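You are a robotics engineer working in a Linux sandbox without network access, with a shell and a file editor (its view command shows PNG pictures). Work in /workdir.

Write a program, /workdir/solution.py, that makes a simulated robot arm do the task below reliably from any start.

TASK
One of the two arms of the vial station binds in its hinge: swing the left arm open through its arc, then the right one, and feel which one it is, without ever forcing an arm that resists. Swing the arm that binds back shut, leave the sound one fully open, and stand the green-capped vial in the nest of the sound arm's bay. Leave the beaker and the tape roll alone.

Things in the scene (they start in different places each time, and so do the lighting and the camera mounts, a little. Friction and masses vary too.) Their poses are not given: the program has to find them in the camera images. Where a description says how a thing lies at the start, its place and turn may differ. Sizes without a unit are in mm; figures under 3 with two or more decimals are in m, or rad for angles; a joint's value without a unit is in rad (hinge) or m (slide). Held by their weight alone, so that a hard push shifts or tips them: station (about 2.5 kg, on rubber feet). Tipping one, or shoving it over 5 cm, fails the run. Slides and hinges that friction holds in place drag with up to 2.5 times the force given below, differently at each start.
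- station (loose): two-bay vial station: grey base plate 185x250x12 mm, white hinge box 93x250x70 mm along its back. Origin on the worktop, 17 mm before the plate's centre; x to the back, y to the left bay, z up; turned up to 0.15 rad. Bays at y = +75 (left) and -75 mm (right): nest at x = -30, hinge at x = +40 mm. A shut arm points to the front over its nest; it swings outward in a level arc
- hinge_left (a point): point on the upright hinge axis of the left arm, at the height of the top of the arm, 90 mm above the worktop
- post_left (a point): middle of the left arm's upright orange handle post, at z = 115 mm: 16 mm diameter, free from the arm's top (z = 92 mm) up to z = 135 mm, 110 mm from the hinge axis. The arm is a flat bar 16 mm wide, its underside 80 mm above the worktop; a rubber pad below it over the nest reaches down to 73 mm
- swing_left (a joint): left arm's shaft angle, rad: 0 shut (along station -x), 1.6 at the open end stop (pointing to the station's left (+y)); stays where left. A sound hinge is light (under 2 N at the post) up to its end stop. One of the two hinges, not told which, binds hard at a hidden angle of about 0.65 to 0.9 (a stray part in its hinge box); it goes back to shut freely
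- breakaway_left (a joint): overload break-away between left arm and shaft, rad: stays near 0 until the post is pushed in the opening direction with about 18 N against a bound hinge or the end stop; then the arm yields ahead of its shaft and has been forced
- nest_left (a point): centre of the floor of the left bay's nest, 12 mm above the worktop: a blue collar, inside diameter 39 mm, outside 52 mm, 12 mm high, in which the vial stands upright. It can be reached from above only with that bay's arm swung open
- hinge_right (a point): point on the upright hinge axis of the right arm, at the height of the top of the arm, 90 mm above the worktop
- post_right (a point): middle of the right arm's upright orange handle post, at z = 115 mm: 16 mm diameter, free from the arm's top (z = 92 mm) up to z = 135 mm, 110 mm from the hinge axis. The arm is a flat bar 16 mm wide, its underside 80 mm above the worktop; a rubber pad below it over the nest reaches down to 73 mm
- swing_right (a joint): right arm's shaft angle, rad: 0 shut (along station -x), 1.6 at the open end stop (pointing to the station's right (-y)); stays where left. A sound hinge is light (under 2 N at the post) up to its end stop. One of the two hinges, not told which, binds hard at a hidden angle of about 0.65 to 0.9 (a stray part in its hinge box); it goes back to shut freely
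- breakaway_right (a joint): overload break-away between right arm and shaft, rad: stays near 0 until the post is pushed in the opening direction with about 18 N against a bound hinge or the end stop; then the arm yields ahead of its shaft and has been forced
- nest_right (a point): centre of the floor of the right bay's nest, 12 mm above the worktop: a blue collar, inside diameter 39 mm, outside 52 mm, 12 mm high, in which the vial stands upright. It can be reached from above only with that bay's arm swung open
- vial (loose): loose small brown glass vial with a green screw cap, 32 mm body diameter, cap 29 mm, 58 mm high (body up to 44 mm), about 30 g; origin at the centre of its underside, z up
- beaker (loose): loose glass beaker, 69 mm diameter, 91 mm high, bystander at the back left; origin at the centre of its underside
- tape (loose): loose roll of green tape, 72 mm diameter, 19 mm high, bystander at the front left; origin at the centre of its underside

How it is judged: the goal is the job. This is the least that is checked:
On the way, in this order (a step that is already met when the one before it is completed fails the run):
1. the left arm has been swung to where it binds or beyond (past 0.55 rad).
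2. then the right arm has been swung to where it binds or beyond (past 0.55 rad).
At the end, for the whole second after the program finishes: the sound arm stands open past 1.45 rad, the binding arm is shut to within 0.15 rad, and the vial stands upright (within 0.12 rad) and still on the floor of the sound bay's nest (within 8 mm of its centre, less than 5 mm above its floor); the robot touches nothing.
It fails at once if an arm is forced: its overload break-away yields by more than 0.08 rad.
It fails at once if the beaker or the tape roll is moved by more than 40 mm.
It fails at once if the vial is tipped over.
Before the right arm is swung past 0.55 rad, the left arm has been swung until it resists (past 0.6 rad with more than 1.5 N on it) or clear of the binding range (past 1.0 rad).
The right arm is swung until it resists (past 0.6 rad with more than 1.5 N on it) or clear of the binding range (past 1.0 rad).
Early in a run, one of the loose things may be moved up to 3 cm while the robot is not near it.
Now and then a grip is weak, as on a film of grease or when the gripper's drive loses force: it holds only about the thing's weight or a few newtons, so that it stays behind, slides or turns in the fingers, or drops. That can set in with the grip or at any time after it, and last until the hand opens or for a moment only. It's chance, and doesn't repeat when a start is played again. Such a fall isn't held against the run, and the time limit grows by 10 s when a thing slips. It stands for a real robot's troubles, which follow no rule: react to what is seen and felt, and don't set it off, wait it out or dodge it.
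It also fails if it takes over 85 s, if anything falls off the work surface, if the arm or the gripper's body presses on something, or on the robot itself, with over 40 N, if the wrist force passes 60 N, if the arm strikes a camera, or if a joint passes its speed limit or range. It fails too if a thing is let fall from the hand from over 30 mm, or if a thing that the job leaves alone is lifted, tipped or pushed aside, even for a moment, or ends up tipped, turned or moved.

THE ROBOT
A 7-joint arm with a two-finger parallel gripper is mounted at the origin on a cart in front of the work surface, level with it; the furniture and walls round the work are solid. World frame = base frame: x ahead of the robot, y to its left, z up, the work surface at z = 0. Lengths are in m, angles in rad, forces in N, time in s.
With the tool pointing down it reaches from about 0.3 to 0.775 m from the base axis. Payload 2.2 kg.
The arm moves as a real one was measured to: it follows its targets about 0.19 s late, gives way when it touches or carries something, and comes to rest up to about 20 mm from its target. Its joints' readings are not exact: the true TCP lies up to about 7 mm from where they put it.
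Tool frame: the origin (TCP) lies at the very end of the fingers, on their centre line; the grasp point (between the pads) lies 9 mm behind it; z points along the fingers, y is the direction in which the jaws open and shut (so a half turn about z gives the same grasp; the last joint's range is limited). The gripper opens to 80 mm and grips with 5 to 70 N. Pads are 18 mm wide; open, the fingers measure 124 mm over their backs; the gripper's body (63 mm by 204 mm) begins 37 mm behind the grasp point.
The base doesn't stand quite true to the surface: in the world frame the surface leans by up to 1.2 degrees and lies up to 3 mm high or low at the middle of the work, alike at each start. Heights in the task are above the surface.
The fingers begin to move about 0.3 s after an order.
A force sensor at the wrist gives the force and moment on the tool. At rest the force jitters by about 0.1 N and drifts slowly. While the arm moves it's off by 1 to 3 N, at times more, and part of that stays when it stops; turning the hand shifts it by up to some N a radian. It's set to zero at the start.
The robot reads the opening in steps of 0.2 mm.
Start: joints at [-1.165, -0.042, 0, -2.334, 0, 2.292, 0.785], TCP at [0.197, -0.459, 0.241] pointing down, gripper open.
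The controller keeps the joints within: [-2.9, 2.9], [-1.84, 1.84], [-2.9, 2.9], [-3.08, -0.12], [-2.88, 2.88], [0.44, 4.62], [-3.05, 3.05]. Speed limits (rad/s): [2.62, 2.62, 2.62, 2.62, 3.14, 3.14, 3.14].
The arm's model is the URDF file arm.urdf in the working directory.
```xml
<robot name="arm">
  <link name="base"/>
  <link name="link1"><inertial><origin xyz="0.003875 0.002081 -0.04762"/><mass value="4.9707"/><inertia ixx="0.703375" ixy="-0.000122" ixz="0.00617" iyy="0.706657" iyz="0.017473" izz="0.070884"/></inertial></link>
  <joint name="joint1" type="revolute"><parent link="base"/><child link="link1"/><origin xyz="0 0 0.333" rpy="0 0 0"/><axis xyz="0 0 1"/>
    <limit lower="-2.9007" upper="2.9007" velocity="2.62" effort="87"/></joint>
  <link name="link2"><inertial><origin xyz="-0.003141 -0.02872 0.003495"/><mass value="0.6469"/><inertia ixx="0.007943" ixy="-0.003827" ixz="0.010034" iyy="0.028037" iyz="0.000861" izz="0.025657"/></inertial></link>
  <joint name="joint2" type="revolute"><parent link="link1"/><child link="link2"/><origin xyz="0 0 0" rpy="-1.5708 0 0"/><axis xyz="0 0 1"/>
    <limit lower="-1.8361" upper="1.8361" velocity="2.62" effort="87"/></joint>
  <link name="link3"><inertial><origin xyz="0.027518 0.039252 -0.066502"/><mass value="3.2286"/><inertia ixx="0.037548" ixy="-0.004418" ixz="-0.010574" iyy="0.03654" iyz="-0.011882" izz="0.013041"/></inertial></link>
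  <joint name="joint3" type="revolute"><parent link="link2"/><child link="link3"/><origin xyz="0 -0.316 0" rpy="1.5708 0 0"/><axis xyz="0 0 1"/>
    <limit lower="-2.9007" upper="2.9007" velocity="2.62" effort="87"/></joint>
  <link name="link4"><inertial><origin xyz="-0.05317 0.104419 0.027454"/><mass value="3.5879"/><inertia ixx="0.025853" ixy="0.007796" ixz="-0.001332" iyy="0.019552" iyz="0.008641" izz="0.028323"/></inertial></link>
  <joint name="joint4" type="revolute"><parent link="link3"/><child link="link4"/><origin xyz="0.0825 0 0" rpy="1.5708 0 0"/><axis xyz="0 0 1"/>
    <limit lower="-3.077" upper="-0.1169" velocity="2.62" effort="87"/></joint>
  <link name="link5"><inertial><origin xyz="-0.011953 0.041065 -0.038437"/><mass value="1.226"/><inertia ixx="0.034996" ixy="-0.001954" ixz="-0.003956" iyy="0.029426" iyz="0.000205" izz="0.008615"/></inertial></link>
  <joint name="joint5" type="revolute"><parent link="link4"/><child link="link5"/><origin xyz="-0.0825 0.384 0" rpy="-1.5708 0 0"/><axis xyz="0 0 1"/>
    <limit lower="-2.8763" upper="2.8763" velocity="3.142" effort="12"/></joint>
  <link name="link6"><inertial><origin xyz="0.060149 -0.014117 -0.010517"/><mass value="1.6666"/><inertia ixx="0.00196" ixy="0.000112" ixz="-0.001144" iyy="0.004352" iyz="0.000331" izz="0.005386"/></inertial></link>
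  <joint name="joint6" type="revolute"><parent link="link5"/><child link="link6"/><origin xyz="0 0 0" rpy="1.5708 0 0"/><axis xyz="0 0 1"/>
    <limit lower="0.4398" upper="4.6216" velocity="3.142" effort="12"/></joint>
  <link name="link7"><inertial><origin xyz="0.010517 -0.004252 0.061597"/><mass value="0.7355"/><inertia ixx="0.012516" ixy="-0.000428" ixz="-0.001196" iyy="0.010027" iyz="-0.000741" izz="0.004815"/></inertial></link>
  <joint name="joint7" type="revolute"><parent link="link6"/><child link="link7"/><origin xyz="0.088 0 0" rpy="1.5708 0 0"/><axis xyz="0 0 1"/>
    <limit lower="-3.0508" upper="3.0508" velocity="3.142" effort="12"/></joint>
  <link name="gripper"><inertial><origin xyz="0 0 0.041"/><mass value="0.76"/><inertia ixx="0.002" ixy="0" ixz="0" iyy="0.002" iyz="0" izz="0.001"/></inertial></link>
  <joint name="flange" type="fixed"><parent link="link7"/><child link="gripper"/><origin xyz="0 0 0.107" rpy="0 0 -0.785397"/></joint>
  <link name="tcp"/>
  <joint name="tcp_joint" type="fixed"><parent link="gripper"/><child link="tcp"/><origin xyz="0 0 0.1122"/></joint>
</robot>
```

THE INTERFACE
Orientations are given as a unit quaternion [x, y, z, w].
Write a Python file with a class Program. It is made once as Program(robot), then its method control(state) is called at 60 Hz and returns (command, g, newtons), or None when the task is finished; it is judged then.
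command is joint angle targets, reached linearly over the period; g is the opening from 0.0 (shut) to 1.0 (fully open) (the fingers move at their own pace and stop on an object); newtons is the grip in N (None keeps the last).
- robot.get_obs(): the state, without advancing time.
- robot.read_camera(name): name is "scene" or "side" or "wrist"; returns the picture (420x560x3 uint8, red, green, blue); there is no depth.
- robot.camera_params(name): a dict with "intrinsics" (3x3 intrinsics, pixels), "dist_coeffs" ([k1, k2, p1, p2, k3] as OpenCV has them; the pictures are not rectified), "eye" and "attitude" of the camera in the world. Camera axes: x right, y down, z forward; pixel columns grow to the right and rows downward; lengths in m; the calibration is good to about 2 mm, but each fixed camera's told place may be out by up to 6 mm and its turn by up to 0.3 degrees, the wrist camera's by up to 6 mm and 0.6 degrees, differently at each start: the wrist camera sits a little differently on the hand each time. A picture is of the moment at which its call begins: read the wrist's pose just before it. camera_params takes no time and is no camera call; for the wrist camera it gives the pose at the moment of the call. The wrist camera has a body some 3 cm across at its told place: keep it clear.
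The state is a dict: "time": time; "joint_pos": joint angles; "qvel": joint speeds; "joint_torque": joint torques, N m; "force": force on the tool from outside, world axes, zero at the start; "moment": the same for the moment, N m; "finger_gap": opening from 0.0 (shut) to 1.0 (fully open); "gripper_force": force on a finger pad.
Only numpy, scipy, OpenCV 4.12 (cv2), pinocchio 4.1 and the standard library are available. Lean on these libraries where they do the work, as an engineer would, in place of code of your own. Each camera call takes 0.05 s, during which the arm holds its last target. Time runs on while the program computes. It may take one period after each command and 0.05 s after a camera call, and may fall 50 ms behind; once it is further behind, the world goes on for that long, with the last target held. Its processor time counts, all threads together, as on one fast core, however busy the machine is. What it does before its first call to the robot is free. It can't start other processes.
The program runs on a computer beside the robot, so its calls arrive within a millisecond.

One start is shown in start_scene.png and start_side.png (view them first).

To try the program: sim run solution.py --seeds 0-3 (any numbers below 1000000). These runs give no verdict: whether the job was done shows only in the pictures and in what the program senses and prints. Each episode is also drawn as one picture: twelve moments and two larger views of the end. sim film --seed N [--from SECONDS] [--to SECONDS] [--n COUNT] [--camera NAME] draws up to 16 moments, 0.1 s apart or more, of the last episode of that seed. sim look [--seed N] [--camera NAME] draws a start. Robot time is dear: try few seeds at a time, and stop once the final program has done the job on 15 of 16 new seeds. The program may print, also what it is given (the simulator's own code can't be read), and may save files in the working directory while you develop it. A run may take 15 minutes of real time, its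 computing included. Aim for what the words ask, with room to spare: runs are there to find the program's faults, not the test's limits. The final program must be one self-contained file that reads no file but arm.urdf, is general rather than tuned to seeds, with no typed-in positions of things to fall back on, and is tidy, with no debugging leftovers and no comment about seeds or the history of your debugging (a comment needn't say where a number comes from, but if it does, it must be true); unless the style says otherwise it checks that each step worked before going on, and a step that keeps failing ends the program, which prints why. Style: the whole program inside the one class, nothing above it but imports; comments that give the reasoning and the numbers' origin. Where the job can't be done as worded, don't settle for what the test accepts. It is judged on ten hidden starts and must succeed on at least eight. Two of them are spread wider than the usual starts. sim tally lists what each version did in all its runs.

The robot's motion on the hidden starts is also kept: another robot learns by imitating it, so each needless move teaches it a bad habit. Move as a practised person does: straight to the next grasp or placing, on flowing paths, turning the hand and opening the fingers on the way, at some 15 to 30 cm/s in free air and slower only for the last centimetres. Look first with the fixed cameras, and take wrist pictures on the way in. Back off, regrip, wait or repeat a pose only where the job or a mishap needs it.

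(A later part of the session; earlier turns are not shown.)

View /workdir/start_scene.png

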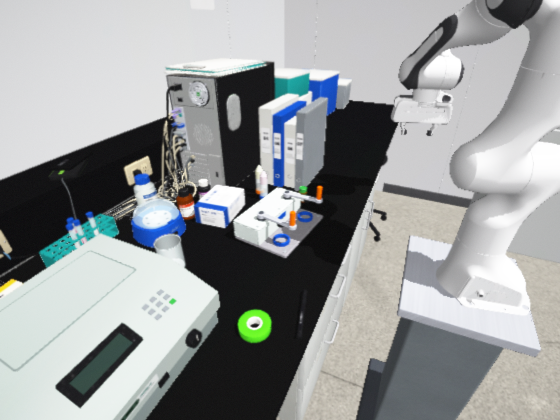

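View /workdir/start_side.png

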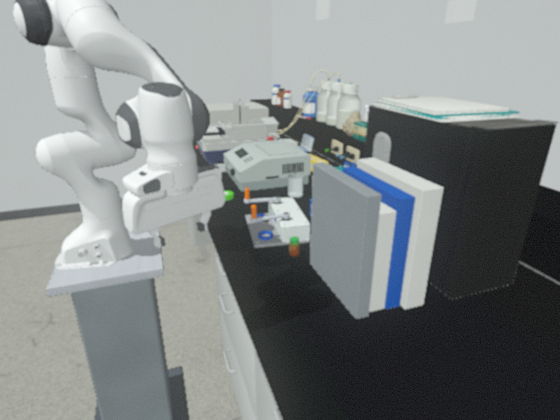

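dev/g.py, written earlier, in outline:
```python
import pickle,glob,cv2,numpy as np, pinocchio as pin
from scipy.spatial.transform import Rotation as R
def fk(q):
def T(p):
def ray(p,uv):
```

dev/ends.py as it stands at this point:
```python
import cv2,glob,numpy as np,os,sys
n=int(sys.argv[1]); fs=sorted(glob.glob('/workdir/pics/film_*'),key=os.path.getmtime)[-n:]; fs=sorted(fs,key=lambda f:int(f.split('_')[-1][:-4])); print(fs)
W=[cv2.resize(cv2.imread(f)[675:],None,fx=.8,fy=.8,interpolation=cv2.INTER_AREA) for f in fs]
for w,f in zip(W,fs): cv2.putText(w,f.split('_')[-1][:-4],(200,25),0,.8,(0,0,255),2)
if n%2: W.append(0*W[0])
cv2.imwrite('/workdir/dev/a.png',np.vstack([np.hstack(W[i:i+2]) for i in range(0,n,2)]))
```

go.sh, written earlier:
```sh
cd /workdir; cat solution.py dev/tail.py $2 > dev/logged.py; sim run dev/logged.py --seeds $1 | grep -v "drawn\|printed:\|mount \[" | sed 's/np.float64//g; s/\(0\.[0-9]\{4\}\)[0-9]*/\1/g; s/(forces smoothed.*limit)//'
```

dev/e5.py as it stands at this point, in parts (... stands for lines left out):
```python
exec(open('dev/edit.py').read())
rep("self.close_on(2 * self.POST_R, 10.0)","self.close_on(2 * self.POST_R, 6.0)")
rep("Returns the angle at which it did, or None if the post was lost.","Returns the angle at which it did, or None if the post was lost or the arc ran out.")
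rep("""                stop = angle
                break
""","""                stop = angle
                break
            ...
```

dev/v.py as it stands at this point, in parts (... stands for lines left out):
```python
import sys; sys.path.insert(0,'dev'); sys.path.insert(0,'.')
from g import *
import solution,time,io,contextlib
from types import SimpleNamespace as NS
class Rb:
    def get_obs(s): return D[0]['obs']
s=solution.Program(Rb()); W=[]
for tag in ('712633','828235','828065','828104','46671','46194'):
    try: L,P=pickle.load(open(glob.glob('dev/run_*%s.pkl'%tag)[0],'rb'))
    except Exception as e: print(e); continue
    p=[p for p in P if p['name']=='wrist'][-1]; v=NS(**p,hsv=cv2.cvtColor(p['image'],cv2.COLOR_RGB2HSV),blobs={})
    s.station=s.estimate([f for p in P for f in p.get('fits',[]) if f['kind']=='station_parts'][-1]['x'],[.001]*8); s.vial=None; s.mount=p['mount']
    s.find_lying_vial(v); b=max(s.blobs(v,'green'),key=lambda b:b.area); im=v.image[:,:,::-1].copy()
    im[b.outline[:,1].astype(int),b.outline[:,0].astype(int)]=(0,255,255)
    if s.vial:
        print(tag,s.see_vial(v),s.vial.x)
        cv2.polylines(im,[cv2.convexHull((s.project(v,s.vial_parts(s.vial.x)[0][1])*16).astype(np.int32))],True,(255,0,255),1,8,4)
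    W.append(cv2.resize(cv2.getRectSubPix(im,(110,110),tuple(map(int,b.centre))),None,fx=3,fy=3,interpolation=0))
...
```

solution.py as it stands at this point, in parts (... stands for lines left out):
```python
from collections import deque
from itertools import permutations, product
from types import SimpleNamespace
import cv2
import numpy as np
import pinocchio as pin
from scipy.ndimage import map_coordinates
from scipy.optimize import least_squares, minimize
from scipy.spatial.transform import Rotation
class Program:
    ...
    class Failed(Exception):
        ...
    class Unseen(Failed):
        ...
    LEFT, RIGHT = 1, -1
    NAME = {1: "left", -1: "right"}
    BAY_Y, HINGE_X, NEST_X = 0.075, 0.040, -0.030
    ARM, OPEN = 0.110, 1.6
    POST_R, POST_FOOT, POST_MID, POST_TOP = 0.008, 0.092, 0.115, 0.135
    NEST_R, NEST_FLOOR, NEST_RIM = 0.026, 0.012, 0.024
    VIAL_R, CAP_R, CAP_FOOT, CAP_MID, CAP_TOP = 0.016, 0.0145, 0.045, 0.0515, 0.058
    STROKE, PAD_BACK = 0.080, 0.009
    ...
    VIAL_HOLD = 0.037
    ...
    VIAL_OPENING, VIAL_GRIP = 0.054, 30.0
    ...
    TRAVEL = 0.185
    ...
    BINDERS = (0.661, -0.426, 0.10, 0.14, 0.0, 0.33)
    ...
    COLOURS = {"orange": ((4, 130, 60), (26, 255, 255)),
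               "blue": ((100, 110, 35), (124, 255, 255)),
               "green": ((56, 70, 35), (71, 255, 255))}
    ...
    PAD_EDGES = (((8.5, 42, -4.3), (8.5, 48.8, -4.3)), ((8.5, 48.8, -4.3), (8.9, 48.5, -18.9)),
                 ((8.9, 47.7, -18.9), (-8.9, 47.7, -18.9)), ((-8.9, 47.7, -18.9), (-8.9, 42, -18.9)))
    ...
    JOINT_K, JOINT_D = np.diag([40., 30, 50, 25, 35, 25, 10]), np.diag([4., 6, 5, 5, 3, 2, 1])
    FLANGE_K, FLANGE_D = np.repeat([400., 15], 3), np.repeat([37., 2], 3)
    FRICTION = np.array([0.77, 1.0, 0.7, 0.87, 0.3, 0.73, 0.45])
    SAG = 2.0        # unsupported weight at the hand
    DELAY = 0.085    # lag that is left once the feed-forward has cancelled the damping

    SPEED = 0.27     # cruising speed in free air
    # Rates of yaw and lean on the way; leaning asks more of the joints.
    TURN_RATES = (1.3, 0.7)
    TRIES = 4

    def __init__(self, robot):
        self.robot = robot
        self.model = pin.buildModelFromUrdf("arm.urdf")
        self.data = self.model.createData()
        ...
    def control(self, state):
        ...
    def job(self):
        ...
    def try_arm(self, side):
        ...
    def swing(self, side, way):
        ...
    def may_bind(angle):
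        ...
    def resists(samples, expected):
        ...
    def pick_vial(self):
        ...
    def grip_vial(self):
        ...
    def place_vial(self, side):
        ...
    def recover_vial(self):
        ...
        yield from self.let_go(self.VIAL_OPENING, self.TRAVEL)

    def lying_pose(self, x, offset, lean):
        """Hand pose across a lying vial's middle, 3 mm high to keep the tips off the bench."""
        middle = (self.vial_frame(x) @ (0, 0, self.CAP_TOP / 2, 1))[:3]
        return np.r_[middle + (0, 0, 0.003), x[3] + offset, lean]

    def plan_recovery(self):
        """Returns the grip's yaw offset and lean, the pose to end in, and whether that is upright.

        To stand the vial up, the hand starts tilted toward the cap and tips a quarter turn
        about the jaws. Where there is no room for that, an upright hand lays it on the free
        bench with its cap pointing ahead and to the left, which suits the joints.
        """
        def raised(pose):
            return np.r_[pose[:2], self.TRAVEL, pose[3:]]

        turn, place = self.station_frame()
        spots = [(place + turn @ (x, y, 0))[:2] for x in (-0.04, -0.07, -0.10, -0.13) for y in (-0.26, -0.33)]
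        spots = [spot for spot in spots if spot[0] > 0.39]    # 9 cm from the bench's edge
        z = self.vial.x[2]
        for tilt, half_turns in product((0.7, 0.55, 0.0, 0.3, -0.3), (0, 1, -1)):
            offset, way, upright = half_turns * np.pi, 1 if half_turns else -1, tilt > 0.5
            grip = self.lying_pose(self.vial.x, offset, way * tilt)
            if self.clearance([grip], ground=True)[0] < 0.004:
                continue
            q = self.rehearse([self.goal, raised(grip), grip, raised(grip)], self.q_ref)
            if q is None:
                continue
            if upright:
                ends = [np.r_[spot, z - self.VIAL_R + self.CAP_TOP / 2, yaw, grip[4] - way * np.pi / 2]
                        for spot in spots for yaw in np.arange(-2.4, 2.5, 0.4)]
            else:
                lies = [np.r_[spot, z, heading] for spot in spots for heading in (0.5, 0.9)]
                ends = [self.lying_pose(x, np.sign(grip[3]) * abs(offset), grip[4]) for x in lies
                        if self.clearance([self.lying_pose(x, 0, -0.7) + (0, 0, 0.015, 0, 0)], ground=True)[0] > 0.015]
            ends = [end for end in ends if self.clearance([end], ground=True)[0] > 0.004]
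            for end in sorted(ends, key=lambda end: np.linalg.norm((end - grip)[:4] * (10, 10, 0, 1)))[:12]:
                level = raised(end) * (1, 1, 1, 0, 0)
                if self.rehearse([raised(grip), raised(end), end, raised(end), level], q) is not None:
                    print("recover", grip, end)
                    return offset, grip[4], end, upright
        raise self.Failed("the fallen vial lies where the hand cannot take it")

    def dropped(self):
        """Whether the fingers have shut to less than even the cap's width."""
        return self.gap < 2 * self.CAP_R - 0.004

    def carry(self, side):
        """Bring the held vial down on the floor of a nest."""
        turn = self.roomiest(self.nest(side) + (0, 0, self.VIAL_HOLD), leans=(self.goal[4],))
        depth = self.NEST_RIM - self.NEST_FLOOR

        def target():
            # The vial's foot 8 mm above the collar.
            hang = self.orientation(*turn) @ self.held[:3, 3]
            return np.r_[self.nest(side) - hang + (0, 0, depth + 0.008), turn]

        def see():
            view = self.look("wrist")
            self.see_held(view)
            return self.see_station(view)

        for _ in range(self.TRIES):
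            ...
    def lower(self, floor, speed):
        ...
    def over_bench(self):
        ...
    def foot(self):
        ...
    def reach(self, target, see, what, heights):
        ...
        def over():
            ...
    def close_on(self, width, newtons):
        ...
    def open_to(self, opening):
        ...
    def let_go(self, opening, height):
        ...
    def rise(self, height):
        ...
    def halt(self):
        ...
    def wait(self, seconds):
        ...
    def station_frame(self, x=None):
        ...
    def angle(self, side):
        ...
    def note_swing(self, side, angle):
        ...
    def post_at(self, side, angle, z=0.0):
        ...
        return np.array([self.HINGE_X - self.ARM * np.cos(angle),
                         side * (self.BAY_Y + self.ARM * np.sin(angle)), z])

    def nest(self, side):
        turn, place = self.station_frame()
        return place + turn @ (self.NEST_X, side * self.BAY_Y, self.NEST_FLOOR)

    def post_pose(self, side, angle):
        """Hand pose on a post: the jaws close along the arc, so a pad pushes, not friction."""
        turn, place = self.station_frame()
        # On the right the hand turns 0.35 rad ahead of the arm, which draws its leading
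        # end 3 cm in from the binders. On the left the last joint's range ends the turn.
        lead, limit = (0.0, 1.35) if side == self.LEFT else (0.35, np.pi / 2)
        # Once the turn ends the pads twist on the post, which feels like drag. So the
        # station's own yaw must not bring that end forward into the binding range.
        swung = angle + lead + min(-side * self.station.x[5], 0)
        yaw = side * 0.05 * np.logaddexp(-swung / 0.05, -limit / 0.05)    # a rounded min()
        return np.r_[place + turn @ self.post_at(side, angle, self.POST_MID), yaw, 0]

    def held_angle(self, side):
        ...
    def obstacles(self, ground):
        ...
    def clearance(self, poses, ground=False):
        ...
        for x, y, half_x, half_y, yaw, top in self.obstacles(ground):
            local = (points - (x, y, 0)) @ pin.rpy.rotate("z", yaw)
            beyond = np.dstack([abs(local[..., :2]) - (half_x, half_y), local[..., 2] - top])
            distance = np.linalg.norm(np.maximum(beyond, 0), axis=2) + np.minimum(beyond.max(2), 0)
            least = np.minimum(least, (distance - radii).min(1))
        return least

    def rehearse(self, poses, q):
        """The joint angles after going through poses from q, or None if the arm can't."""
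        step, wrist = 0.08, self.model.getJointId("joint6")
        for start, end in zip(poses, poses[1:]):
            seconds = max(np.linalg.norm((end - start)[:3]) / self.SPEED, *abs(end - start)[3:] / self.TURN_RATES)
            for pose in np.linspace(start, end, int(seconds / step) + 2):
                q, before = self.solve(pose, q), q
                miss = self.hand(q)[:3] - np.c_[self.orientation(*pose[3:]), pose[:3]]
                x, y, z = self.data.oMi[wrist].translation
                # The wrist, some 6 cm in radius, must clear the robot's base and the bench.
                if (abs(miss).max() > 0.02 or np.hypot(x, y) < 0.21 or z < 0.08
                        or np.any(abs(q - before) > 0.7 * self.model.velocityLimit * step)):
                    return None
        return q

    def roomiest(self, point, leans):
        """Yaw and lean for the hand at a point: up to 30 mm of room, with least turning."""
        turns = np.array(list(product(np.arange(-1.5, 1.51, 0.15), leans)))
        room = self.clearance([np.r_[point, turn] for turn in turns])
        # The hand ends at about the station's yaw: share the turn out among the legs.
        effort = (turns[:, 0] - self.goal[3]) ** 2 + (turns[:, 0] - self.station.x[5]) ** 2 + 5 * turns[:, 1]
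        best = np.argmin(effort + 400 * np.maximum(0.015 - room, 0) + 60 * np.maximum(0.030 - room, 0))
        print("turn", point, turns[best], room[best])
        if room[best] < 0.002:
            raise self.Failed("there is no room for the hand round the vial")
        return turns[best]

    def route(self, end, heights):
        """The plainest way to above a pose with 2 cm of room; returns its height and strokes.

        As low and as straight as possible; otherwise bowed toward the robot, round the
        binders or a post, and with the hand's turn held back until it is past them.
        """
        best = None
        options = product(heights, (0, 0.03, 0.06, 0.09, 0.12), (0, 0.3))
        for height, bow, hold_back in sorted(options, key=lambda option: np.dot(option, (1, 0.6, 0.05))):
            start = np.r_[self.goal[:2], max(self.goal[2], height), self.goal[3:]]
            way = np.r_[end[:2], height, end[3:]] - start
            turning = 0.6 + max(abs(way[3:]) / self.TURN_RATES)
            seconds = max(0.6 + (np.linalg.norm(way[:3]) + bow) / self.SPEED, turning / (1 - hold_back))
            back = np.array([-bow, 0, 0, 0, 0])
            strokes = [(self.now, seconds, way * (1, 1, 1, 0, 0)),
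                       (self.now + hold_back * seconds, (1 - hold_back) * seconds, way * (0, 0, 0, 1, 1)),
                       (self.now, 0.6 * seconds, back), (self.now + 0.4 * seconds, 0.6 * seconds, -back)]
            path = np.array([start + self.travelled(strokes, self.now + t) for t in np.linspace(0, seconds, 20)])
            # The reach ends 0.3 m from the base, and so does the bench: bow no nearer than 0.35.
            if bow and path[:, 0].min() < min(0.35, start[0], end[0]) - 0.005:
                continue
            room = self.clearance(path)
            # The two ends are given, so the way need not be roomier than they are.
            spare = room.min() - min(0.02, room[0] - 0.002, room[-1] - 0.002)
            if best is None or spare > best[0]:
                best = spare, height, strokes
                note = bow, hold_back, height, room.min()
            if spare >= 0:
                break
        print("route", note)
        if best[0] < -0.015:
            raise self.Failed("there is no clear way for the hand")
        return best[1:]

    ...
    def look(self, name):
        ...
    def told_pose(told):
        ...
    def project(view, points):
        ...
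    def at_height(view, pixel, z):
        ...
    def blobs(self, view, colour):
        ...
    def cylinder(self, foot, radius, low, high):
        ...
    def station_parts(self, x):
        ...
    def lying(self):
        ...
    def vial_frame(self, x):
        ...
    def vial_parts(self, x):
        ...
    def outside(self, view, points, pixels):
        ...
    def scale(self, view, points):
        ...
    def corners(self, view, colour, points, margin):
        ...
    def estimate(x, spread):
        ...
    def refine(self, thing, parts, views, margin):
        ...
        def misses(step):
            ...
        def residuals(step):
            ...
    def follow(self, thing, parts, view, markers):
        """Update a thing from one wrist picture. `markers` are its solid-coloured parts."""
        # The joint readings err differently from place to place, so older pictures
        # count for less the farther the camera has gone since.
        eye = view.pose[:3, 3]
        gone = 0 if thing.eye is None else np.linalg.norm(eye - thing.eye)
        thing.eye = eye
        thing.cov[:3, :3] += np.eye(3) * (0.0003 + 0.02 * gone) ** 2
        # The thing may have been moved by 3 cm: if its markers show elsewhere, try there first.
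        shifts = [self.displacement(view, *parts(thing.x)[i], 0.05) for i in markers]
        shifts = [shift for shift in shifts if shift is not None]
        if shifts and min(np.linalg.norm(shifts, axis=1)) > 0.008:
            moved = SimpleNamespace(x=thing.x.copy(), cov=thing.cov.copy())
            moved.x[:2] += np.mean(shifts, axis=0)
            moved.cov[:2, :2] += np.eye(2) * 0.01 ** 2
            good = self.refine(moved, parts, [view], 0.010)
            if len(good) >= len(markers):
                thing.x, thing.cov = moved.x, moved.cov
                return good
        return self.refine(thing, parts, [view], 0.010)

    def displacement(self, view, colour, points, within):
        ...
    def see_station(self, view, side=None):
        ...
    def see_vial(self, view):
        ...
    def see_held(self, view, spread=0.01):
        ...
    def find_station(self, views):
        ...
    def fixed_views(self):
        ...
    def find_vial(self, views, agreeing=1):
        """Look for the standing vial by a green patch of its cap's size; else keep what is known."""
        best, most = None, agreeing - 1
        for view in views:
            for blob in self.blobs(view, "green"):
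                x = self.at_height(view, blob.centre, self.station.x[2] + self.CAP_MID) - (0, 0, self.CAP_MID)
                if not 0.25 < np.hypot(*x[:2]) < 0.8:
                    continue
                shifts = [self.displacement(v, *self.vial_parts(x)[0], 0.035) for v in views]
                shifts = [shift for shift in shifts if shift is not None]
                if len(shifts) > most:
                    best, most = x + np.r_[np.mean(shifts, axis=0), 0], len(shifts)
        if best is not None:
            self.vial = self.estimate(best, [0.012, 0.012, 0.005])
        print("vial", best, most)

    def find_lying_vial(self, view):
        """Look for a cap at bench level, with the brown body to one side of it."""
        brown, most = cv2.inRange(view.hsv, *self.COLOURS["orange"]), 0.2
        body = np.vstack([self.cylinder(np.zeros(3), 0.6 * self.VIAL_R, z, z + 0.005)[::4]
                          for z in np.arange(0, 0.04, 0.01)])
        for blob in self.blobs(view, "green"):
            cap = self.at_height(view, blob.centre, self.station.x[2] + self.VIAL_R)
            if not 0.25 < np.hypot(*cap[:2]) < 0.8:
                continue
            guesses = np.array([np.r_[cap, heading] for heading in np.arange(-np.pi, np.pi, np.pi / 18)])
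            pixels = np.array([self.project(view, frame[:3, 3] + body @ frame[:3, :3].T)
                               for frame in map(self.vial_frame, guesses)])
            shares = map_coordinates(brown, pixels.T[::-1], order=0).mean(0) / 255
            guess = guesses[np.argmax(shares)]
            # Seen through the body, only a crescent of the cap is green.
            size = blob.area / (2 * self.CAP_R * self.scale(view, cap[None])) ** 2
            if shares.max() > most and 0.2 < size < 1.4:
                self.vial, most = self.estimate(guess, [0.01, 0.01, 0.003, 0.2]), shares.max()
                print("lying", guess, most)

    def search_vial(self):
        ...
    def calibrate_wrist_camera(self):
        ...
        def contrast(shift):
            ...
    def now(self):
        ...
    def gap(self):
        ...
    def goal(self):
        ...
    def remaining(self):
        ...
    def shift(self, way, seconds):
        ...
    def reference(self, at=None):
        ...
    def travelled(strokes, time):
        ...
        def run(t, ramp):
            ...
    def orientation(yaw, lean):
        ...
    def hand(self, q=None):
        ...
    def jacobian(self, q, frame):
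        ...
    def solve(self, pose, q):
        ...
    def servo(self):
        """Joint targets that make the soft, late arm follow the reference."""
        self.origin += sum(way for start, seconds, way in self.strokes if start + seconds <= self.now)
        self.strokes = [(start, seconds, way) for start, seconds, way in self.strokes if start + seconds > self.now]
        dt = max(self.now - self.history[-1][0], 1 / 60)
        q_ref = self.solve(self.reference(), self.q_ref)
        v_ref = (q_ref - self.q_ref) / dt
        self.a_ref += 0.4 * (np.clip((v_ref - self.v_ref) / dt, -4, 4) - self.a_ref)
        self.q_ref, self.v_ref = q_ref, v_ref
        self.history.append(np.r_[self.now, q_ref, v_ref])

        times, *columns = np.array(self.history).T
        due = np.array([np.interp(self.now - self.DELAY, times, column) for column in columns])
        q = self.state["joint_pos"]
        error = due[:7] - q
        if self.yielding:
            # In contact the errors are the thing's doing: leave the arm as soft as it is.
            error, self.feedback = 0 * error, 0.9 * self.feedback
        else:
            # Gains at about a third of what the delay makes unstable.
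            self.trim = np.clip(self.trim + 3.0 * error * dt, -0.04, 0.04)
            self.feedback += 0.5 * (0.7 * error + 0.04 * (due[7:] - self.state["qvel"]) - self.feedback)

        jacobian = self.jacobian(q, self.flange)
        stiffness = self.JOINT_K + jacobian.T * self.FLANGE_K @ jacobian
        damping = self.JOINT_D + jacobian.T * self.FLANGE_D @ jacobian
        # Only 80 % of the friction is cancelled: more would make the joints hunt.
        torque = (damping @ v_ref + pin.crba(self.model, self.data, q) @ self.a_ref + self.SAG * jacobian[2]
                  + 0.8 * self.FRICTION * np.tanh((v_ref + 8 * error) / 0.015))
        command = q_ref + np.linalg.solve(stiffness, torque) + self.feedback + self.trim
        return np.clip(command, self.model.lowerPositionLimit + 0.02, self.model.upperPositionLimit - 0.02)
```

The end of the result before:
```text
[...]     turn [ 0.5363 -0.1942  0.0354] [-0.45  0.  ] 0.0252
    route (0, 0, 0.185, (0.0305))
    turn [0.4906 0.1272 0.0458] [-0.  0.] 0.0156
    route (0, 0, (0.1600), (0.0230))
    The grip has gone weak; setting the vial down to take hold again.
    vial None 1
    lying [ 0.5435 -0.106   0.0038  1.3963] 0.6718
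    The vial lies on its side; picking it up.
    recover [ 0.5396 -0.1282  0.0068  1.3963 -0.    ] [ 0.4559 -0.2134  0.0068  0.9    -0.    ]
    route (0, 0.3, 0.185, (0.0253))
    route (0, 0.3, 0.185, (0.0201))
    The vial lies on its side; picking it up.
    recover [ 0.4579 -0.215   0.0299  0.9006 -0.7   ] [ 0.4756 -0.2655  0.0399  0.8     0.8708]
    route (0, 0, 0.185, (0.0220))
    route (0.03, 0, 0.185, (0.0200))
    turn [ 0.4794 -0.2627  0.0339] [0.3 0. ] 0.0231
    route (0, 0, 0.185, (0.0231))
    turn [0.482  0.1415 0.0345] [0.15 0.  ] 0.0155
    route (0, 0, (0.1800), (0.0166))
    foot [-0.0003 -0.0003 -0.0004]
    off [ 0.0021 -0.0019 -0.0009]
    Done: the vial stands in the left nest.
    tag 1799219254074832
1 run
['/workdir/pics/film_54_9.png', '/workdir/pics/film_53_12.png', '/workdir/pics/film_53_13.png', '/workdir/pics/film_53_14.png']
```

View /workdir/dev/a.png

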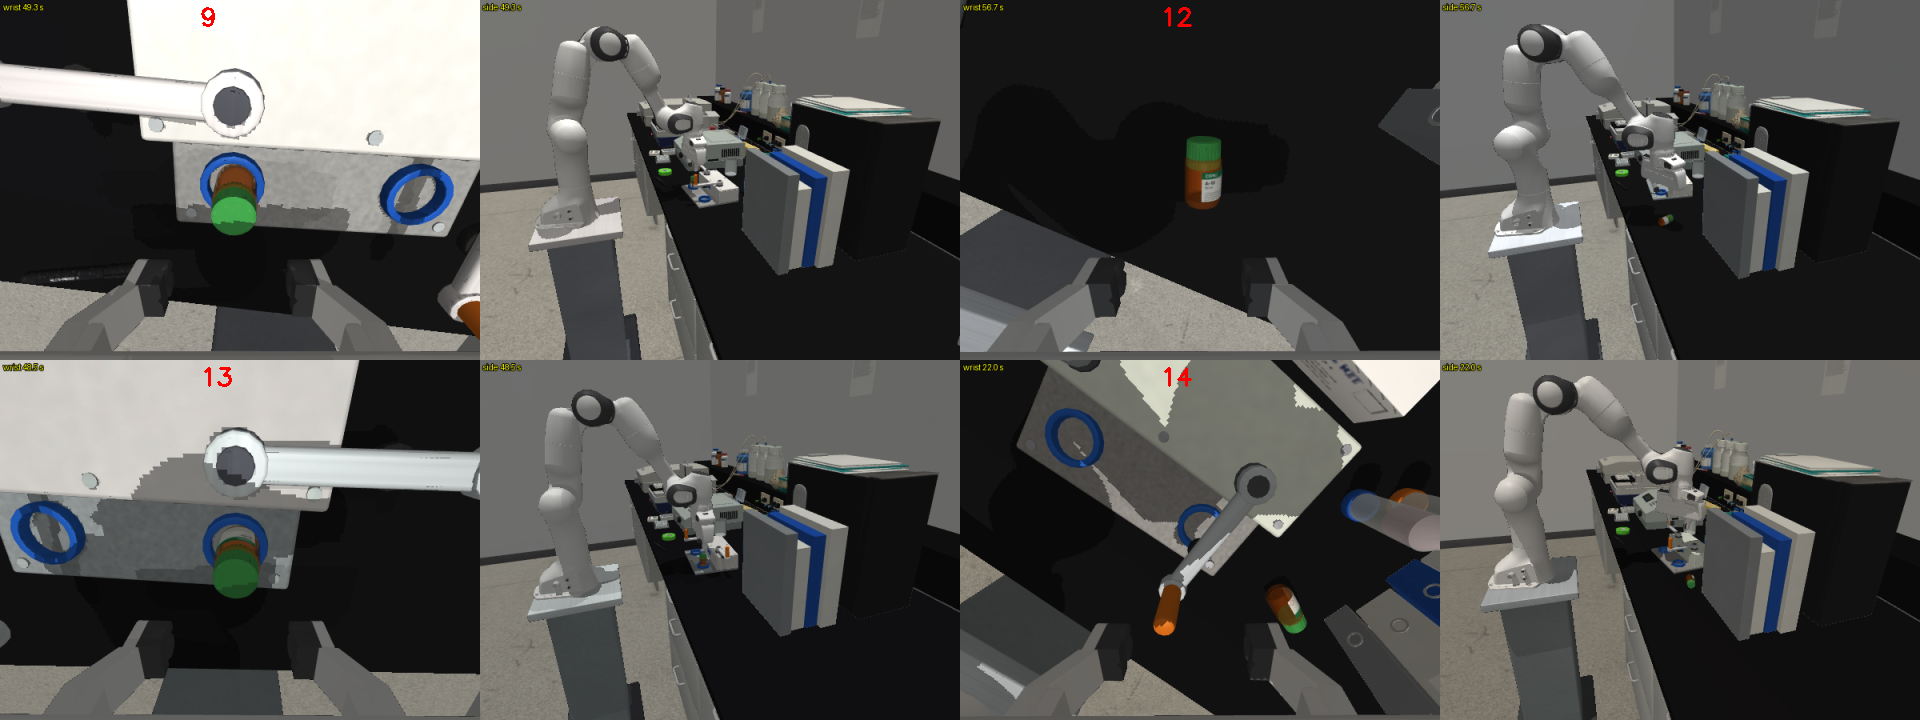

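```bash
cd /workdir; cat > dev/e8.py <<'E'
exec(open('dev/edit.py').read())
between("    def plan_recovery(self):","    def dropped(self)",'''    def plan_recovery(self):
        """Returns the grip's yaw offset and lean, the pose to end in, and whether that is upright.

        Where there is no room to tip the vial up, a nearly upright hand first lays it on
        the free bench with its cap pointing ahead and to the left, which suits the joints.
        """
        if plan := self.plan_tipping(self.vial.x):
            return *plan, True
        lies = (np.r_[spot, self.vial.x[2], heading] for heading in (0.9, 0.5) for spot in self.free_spots())
        handy = next((x for x in lies if self.plan_tipping(x, tilts=(0.7,))), None)
        if handy is not None:
            for lean, offset in product((0.0, 0.3, -0.3), (0, np.pi, -np.pi)):
                grip = self.lying_pose(self.vial.x, offset, lean)
                ends = [self.lying_pose(handy, offset + turn, lean) for turn in (0, 2 * np.pi, -2 * np.pi)]
                if (end := self.workable(grip, ends)) is not None:
                    return offset, lean, end, False
        raise self.Failed("the fallen vial lies where the hand cannot take it")

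    def plan_tipping(self, x, tilts=(0.7, 0.55)):
        """Start tilted toward the cap and tip a quarter turn about the jaws; None if that can't be."""
        for tilt, offset in product(tilts, (0, np.pi, -np.pi)):
            way = 1 if offset else -1
            grip = self.lying_pose(x, offset, way * tilt)
            ends = [np.r_[spot, x[2] - self.VIAL_R + self.CAP_TOP / 2, yaw, way * (tilt - np.pi / 2)]
                    for spot in self.free_spots() for yaw in np.arange(-1.6, 1.7, 0.4)]
            if (end := self.workable(grip, ends)) is not None:
                return offset, grip[4], end
        return None

    def free_spots(self):
        """Places on the bench to the station's right, at least 9 cm from the front edge."""
        turn, place = self.station_frame()
        spots = [(place + turn @ (x, y, 0))[:2] for x in (-0.12, -0.08, -0.04) for y in (-0.26, -0.33)]
        return [spot for spot in spots if spot[0] > 0.39]

    def workable(self, grip, ends):
        """The nearest end pose to which the arm can lift a thing from this grip, or None."""
        def raised(pose):
            return np.r_[pose[:2], self.TRAVEL, pose[3:]]

        if self.clearance([grip], ground=True)[0] < 0.003:
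            return None
        q = self.rehearse([self.goal, raised(grip), grip, raised(grip)], self.q_ref)
        if q is None:
            return None
        ends = np.array(ends)[self.clearance(ends, ground=True) > 0.003]
        for end in sorted(ends, key=lambda end: np.linalg.norm((end - grip)[:4] * (10, 10, 0, 1)))[:12]:
            if self.rehearse([raised(grip), raised(end), end, raised(end), raised(end) * (1, 1, 1, 0, 0)], q) is not None:
                return end
        return None

''')
rep('''            self.see_held(view)
            return self.see_station(view)
''','''            self.see_held(view)
            # From farther off a collar shows only at the picture's rim, and blurred.
            return np.linalg.norm((self.foot() - self.nest(side))[:2]) < 0.15 and self.see_station(view)
''')
rep("thing.cov[:3, :3] += np.eye(3) * (0.0003 + 0.02 * gone) ** 2","thing.cov[:3, :3] += np.diag(0.0003 + np.array([0.02, 0.02, 0.01]) * gone) ** 2")
rep('''    def post_pose(self''','''    def on_bench(self, view, pixel, height):
        """The point that a pixel shows at a height above the bench, whose lean the station gives."""
        turn, place = self.station_frame()
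        rough = self.at_height(view, pixel, place[2] + height)
        return self.at_height(view, pixel, place[2] + height - (rough - place)[:2] @ turn[:2, 2])

    def post_pose(self''')
rep("self.at_height(view, blob.centre, self.station.x[2] + self.CAP_MID)","self.on_bench(view, blob.centre, self.CAP_MID)")
rep("self.at_height(view, blob.centre, self.station.x[2] + self.VIAL_R)","self.on_bench(view, blob.centre, self.VIAL_R)")
save()
E
python3 dev/e8.py; cat > dev/v.py <<'E'
import sys; sys.path.insert(0,'dev'); sys.path.insert(0,'.')
from g import *
import solution,time
class Rb:
    def get_obs(s): return D[0]['obs']
s=solution.Program(Rb())
for tag in ('876811','647338','074832'):
  L,P=pickle.load(open(glob.glob('dev/run_*%s.pkl'%tag)[0],'rb'))
  s.station=s.estimate([f for p in P for f in p.get('fits',[]) if f['kind']=='station_parts'][-1]['x'],[.001]*8); s.mount=P[-1]['mount']; s.opening=.054
  s.origin=np.array([.45,-.15,.185,0,0]); q=D[0]['obs']['joint_pos']
  for u in np.linspace(0,1,100): q=s.solve(np.array([.2,-.46,.25,-1.165,0])*(1-u)+u*s.origin,q)
  s.q_ref=q; print(s.station.x)
  for xy in ((.46,-.174),(.40,-.3)):
    o=''; T=[]
    for h in np.arange(-3,3.2,.5):
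        s.vial=s.estimate([xy[0]+.022*np.cos(h),xy[1]+.022*np.sin(h),.019,h],[.01]*4); t=time.time()
        try: r=s.plan_recovery(); o+=' %5.2f'%r[1]
        except s.Failed: o+='   -  '
        T.append(time.time()-t)
    print(xy,o,round(max(T),1))
E
OMP_NUM_THREADS=1 python3 dev/v.py
```

```text
[ 0.557   0.1605 -0.0011 -0.0055 -0.0298 -0.1081  1.6125  0.0024]
(0.46, -0.174)    -     -     -     -     -     -   -0.70   -     -     -     -     -     -   7.0
(0.4, -0.3)    -     -     -     -     -     -     -     -     -     -     -     -     -   6.9
[ 0.5267  0.0253 -0.0031 -0.0269 -0.0275 -0.0939  0.0063  1.6527]
(0.46, -0.174)    -    0.00 -0.30   -     -     -    0.00 -0.30  0.00   -     -     -    0.00 0.7
(0.4, -0.3)   0.00  0.00  0.00  0.00 -0.70 -0.55  0.00 -0.70 -0.70 -0.70  0.00  0.00  0.00 0.5
[ 0.5283  0.0566  0.0002 -0.0137 -0.0359  0.0964  1.6224  0.0096]
(0.46, -0.174)   0.00  0.00  0.00  0.00  0.00  0.00 -0.70  0.70 -0.55 -0.55 -0.70  0.00  0.00 0.5
(0.4, -0.3)   0.00  0.00  0.00  0.00  0.00 -0.55  0.00 -0.70 -0.70 -0.70  0.00  0.00  0.00 0.5
```

```bash
cd /workdir; cat > dev/v2.py <<'E'
src=open('dev/v.py').read().split("  for xy in")[0].replace("('876811','647338','074832')","('876811',)")
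exec(src)
def reh(poses,q):
    step=.08; w=s.model.getJointId('joint6')
    for k,(a,b) in enumerate(zip(poses,poses[1:])):
        sec=max(np.linalg.norm((b-a)[:3])/s.SPEED,*abs(b-a)[3:]/s.TURN_RATES)
        for pose in np.linspace(a,b,int(sec/step)+2):
            q,bf=s.solve(pose,q),q; miss=abs(s.hand(q)[:3]-np.c_[s.orientation(*pose[3:]),pose[:3]]).max(); x,y,z=s.data.oMi[w].translation; v=(abs(q-bf)/step/s.model.velocityLimit)
            if miss>.02 or np.hypot(x,y)<.21 or z<.08 or v.max()>.7:
                print(len(poses),k,poses[2].round(2),'miss %.3f r %.2f z %.2f'%(miss,np.hypot(x,y),z),v.round(1),q.round(1)); return None
    return q
s.rehearse=reh
print(s.plan_tipping(np.array([.48,-.163,.019,.5]),(0.7,)))
E
python3 dev/v2.py
```

```text
[ 0.557   0.1605 -0.0011 -0.0055 -0.0298 -0.1081  1.6125  0.0024]
5 3 [ 0.44 -0.16  0.03  0.4   0.87] miss 0.013 r 0.34 z 0.36 [0.  0.  0.  0.1 0.6 0.1 0.7] [-0.2 -0.  -0.  -2.6  1.   2.9 -0.7]
5 3 [ 0.48 -0.16  0.03  0.4   0.87] miss 0.011 r 0.37 z 0.36 [0.1 0.  0.1 0.1 0.7 0.  0.7] [-0.3  0.1  0.  -2.5  0.9  2.9 -0.6]
5 3 [ 0.44 -0.16  0.03  0.8   0.87] miss 0.006 r 0.34 z 0.37 [0.  0.  0.  0.  0.6 0.1 0.7] [-0.4 -0.   0.  -2.6  0.8  2.8 -0.6]
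5 3 [ 0.48 -0.16  0.03  0.8   0.87] miss 0.004 r 0.38 z 0.37 [0.1 0.  0.1 0.  0.6 0.1 0.7] [-0.4  0.   0.1 -2.5  0.7  2.8 -0.5]
5 0 [ 0.44 -0.16  0.03 -0.    0.87] miss 0.018 r 0.34 z 0.38 [0.2 0.  0.1 0.  0.7 0.1 0.6] [-0.1 -0.1 -0.1 -2.6  1.2  3.  -0.7]
5 0 [ 0.48 -0.16  0.03 -0.    0.87] miss 0.014 r 0.37 z 0.37 [0.1 0.  0.  0.1 0.7 0.1 0.6] [-0.3  0.   0.1 -2.5  1.2  2.9 -0.7]
5 3 [ 0.4  -0.15  0.03  0.4   0.87] miss 0.020 r 0.30 z 0.35 [0.2 0.  0.1 0.  0.7 0.  0.7] [-0.2 -0.1 -0.1 -2.8  0.9  2.9 -0.6]
5 3 [ 0.4  -0.15  0.03  0.8   0.87] miss 0.008 r 0.30 z 0.37 [0.2 0.  0.2 0.  0.6 0.  0.8] [-0.3 -0.1  0.  -2.7  0.7  2.8 -0.5]
5 3 [ 0.44 -0.16  0.03  1.2   0.87] miss 0.002 r 0.35 z 0.38 [0.  0.  0.  0.  0.5 0.1 0.8] [-0.4 -0.   0.1 -2.6  0.6  2.7 -0.6]
5 3 [ 0.48 -0.16  0.03  1.2   0.87] miss 0.002 r 0.38 z 0.37 [0.1 0.  0.1 0.  0.5 0.1 0.8] [-0.4  0.1  0.1 -2.5  0.6  2.7 -0.5]
5 0 [ 0.4  -0.15  0.03 -0.    0.87] miss 0.023 r 0.30 z 0.38 [0.4 0.1 0.3 0.  0.6 0.1 0.5] [ 0.1 -0.2 -0.3 -2.8  1.1  3.  -0.6]
5 3 [ 0.45 -0.09  0.03  0.4   0.87] miss 0.023 r 0.33 z 0.35 [0.  0.1 0.  0.1 0.7 0.1 0.8] [ 0.1 -0.  -0.1 -2.7  1.2  3.  -0.7]
5 0 [ 0.44 -0.16  0.03  1.6  -0.87] miss 0.002 r 0.34 z 0.37 [0.1 0.  0.1 0.1 0.5 0.2 0.7] [-0.3 -0.  -0.  -2.6 -0.3  2.8 -1.6]
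5 0 [ 0.48 -0.16  0.03  1.6  -0.87] miss 0.002 r 0.37 z 0.37 [0.  0.  0.  0.1 0.5 0.2 0.7] [-0.3  0.  -0.1 -2.5 -0.3  2.8 -1.6]
5 0 [ 0.4  -0.15  0.03  1.6  -0.87] miss 0.002 r 0.32 z 0.37 [0.2 0.1 0.2 0.1 0.5 0.2 0.7] [-0.4 -0.1 -0.  -2.7 -0.3  2.8 -1.7]
5 0 [ 0.41 -0.09  0.03  1.6  -0.87] miss 0.002 r 0.31 z 0.37 [0.2 0.1 0.2 0.1 0.5 0.2 0.8] [-0.3 -0.1  0.  -2.7 -0.4  2.8 -1.5]
5 0 [ 0.44 -0.16  0.03  1.2  -0.87] miss 0.001 r 0.36 z 0.38 [0.  0.  0.  0.1 0.5 0.2 0.8] [-0.3 -0.  -0.1 -2.6 -0.3  2.7 -1.5]
5 0 [ 0.48 -0.16  0.03  1.2  -0.87] miss 0.001 r 0.38 z 0.38 [0.  0.  0.  0.1 0.5 0.2 0.7] [-0.3  0.  -0.1 -2.5 -0.3  2.7 -1.5]
5 0 [ 0.4  -0.15  0.03  1.2  -0.87] miss 0.001 r 0.33 z 0.38 [0.1 0.1 0.1 0.1 0.5 0.2 0.8] [-0.3 -0.1 -0.  -2.6 -0.3  2.7 -1.5]
5 0 [ 0.49 -0.09  0.03  1.2  -0.87] miss 0.001 r 0.37 z 0.38 [0.  0.  0.  0.1 0.5 0.1 0.8] [-0.2  0.  -0.1 -2.5 -0.3  2.7 -1.4]
5 0 [ 0.44 -0.16  0.03  0.8  -0.87] miss 0.000 r 0.37 z 0.38 [0.  0.  0.  0.1 0.4 0.2 0.8] [-0.3 -0.  -0.1 -2.5 -0.2  2.6 -1.4]
5 0 [ 0.48 -0.16  0.03  0.8  -0.87] miss 0.000 r 0.39 z 0.38 [0.1 0.  0.  0.1 0.4 0.2 0.8] [-0.3  0.  -0.1 -2.5 -0.2  2.6 -1.4]
5 0 [ 0.4  -0.15  0.03  0.8  -0.87] miss 0.000 r 0.35 z 0.38 [0.1 0.1 0.1 0.1 0.4 0.2 0.8] [-0.3 -0.1 -0.  -2.6 -0.2  2.7 -1.4]
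5 0 [ 0.45 -0.09  0.03  0.8  -0.87] miss 0.000 r 0.37 z 0.39 [0.  0.1 0.  0.1 0.3 0.2 0.7] [-0.2 -0.  -0.1 -2.5 -0.1  2.6 -1.5]
4 0 [ 0.46 -0.17  0.02 -2.64  0.7 ] miss 0.001 r 0.36 z 0.38 [0.  0.  0.  0.  0.4 0.  0.7] [-0.4 -0.   0.  -2.6 -0.3  2.7  1.7]
None
```

```bash
cd /workdir; cat > dev/e9.py <<'E'
exec(open('dev/edit.py').read())
rep("TURN_RATES = (1.3, 0.7)","TURN_RATES = (1.3, 0.45)")
rep('''        def raised(pose):
            return np.r_[pose[:2], self.TRAVEL, pose[3:]]

        if self.clearance([grip]''','''        raised = self.raised
        if self.clearance([grip]''')
rep('''    def rehearse(self''','''    def raised(self, pose):
        return np.r_[pose[:2], self.TRAVEL, pose[3:]]

    def rehearse(self''')
between("        best = np.argmin(effort","    def route(",'''        cost = effort + 400 * np.maximum(0.015 - room, 0) + 60 * np.maximum(0.030 - room, 0)
        for best in [i for i in np.argsort(cost) if room[i] > 0][:10]:
            pose = np.r_[point, turns[best]]
            # An upright hand can always follow; a leaning one may meet a singular pose.
            if abs(pose[4]) < 0.01 or self.rehearse([self.goal, self.raised(pose), pose], self.q_ref) is not None:
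                print("turn", point, turns[best], room[best])
                return turns[best]
        raise self.Failed("there is no room for the hand round the vial")

''')
rep('''        q_ref = self.solve(self.reference(), self.q_ref)
        v_ref = (q_ref - self.q_ref) / dt
''','''        v_ref = (self.solve(self.reference(), self.q_ref) - self.q_ref) / dt
        v_ref /= max(1, *abs(v_ref) / (0.75 * self.model.velocityLimit))
        q_ref = self.q_ref + v_ref * dt
''')
save()
E
python3 dev/e9.py; OMP_NUM_THREADS=1 python3 dev/v.py; bash dev/go.sh 12 dev/drop.py | grep -v "station \[\|arm \|held\|swing"; bash dev/go.sh 16-19 dev/drop.py | grep -v "station \[\|held\|route"; python3 dev/ends.py 5
```

View /workdir/dev/a.png

```text
[ 0.557   0.1605 -0.0011 -0.0055 -0.0298 -0.1081  1.6125  0.0024]
(0.46, -0.174)   0.70  0.70  0.70  0.70  0.00  0.00 -0.70 -0.70 -0.70 -0.70 -0.70  0.00  0.00 0.4
(0.4, -0.3)   0.70  0.70  0.70  0.70  0.00 -0.55  0.00 -0.70 -0.70 -0.70 -0.55  0.00  0.70 0.6
[ 0.5267  0.0253 -0.0031 -0.0269 -0.0275 -0.0939  0.0063  1.6527]
(0.46, -0.174)   0.70  0.70  0.70   -     -     -    0.00  0.30  0.00   -     -     -    0.00 0.3
(0.4, -0.3)   0.70  0.70  0.70  0.70 -0.70 -0.55  0.00 -0.70 -0.70 -0.70 -0.55  0.00  0.70 0.3
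[ 0.5283  0.0566  0.0002 -0.0137 -0.0359  0.0964  1.6224  0.0096]
(0.46, -0.174)   0.70  0.70  0.70  0.70  0.00 -0.55 -0.70 -0.70 -0.55 -0.55 -0.70  0.00  0.00 0.5
(0.4, -0.3)   0.70  0.70  0.70  0.70 -0.70 -0.55  0.00 -0.70 -0.70 -0.70 -0.55  0.00  0.70 0.4
seed 12: ran (52.25 s, 0.17 s of it while the program computed)
  peaks : {'wrist_N': 5.39, 'joint_speed': 0.56}
    vial [ 0.4099 -0.3197  0.0027] 1
    route (0, 0, 0.185, (0.0377))
    route (0, 0, 0.185, (0.0431))
    vial [ 0.411  -0.3086 -0.0002] 2
    turn [ 0.411  -0.3086  0.0368] [-0.  0.] 0.0527
    route (0, 0, 0.185, (0.0392))
    turn [0.5352 0.2385 0.0468] [-0.  0.] 0.0147
    route (0, 0, (0.2), (0.0270))
    The grip has gone weak; setting the vial down to take hold again.
    vial None 1
    lying [ 0.475  -0.3721  0.0162 -0.5236] 0.7656
    The vial lies on its side; picking it up.
    route (0, 0, 0.185, (0.0225))
    route (0, 0, 0.185, (0.0204))
    The vial lies on its side; picking it up.
    route (0, 0, 0.185, (0.1027))
    route (0, 0, 0.185, (0.1033))
    turn [ 0.413  -0.0823  0.0322] [0.3 0. ] 0.0792
    route (0, 0, 0.185, (0.1271))
    turn [0.5352 0.2385 0.0468] [0.15 0.  ] 0.0147
    route (0.12, 0, (0.1200), (0.0230))
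    foot [-0.0001  0.0002 -0.0015]
    off [ 0.0016 -0.0002 -0.0024]
    Done: the vial stands in the left nest.
    tag 1799219756010173
1 run
seed 16: ran (42.88 s, 0.15 s of it while the program computed)
  peaks : {'wrist_N': 6.25, 'joint_speed': 0.58}
    vial [ 0.5153 -0.1578 -0.0037] 2
      t=7.7 swing 1 1 1.6174596226740854
    The left arm is sound; left at 1.64 rad.
      t=13.1 swing -1 1 0.7936
      t=14.6 swing -1 -1 -0.0114
    vial [ 0.5118 -0.1794  0.0019] 2
    The right arm binds; left at 0.00 rad.
    turn [ 0.5118 -0.1794  0.0389] [-0.15  0.  ] 0.0328
    turn [0.5413 0.1516 0.0457] [-0.15  0.  ] 0.0140
    The grip has gone weak; setting the vial down to take hold again.
    vial None 1
    lying [ 0.3542 -0.0673  0.0112  1.9199] 0.9687
    The vial lies on its side; picking it up.
    turn [ 0.4368 -0.1745  0.0327] [0.75 0.  ] 0.0624
    turn [0.5413 0.1516 0.0457] [0.3 0. ] 0.0139
    foot [ 0.0002 -0.0001 -0.0016]
    off [ 0.0014 -0.0015 -0.0021]
    Done: the vial stands in the left nest.
    tag 1799219889080851
seed 17: ran (16.52 s, 0.06 s of it while the program computed)
  peaks : {'wrist_N': 7.28, 'joint_speed': 0.6}
    vial [ 0.5179 -0.2704 -0.001 ] 2
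      t=7.5 swing 1 1 1.6100646749778278
    The left arm is sound; left at 1.64 rad.
      t=12.9 swing -1 1 0.7737
      t=14.4 swing -1 -1 -0.0150
    vial [ 0.5164 -0.2901  0.0063] 1
    The right arm binds; left at 0.00 rad.
    Stopped: there is no room for the hand round the vial
    tag 1799219889067949
seed 18: ran (22.2 s, 0.1 s of it while the program computed)
  peaks : {'wrist_N': 7.06, 'joint_speed': 0.64}
    vial [ 0.5163 -0.1747  0.0016] 1
      t=5.8 swing 1 1 0.7757
      t=7.4 swing 1 -1 0.0031
    The left arm binds; left at -0.00 rad.
      t=13.7 swing -1 1 1.6159058648794473
    vial [ 0.5182 -0.1652  0.0025] 2
    The right arm is sound; left at 1.64 rad.
    turn [ 0.5182 -0.1652  0.0395] [0.6 0.7] 0.0160
    turn [ 0.5054 -0.0277  0.0451] [0.15 0.7 ] 0.0274
    The grip has gone weak; setting the vial down to take hold again.
    vial None 1
    lying [ 0.4151 -0.1022  0.0097  2.618 ] 0.9687
    The vial lies on its side; picking it up.
    Stopped: the fallen vial lies where the hand cannot take it
    tag 1799219889071020
seed 19: ran (26.62 s)
  peaks : {'wrist_N': 6.26, 'joint_speed': 0.58}
    vial [ 0.5049 -0.201  -0.0008] 2
      t=7.8 swing 1 1 1.6122020559330172
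    The left arm is sound; left at 1.66 rad.
      t=13.1 swing -1 1 0.7870
      t=14.6 swing -1 -1 -0.0112
    vial [ 0.5274 -0.1934  0.003 ] 2
    The right arm binds; left at 0.01 rad.
    turn [ 0.5274 -0.1934  0.04  ] [-0.3  0. ] 0.0274
    turn [0.552  0.157  0.0469] [-0.15  0.  ] 0.0170
    The grip has gone weak; setting the vial down to take hold again.
    turn [0.552  0.157  0.0469] [-0.15  0.  ] 0.0170
    foot [-0.0002  0.0002  0.0008]
    off [0.0019 0.     0.    ]
    Done: the vial stands in the left nest.
    tag 1799219889104546
4 run
['/workdir/pics/film_55_12.png', '/workdir/pics/film_59_16.png', '/workdir/pics/film_59_17.png', '/workdir/pics/film_59_18.png', '/workdir/pics/film_59_19.png']
```

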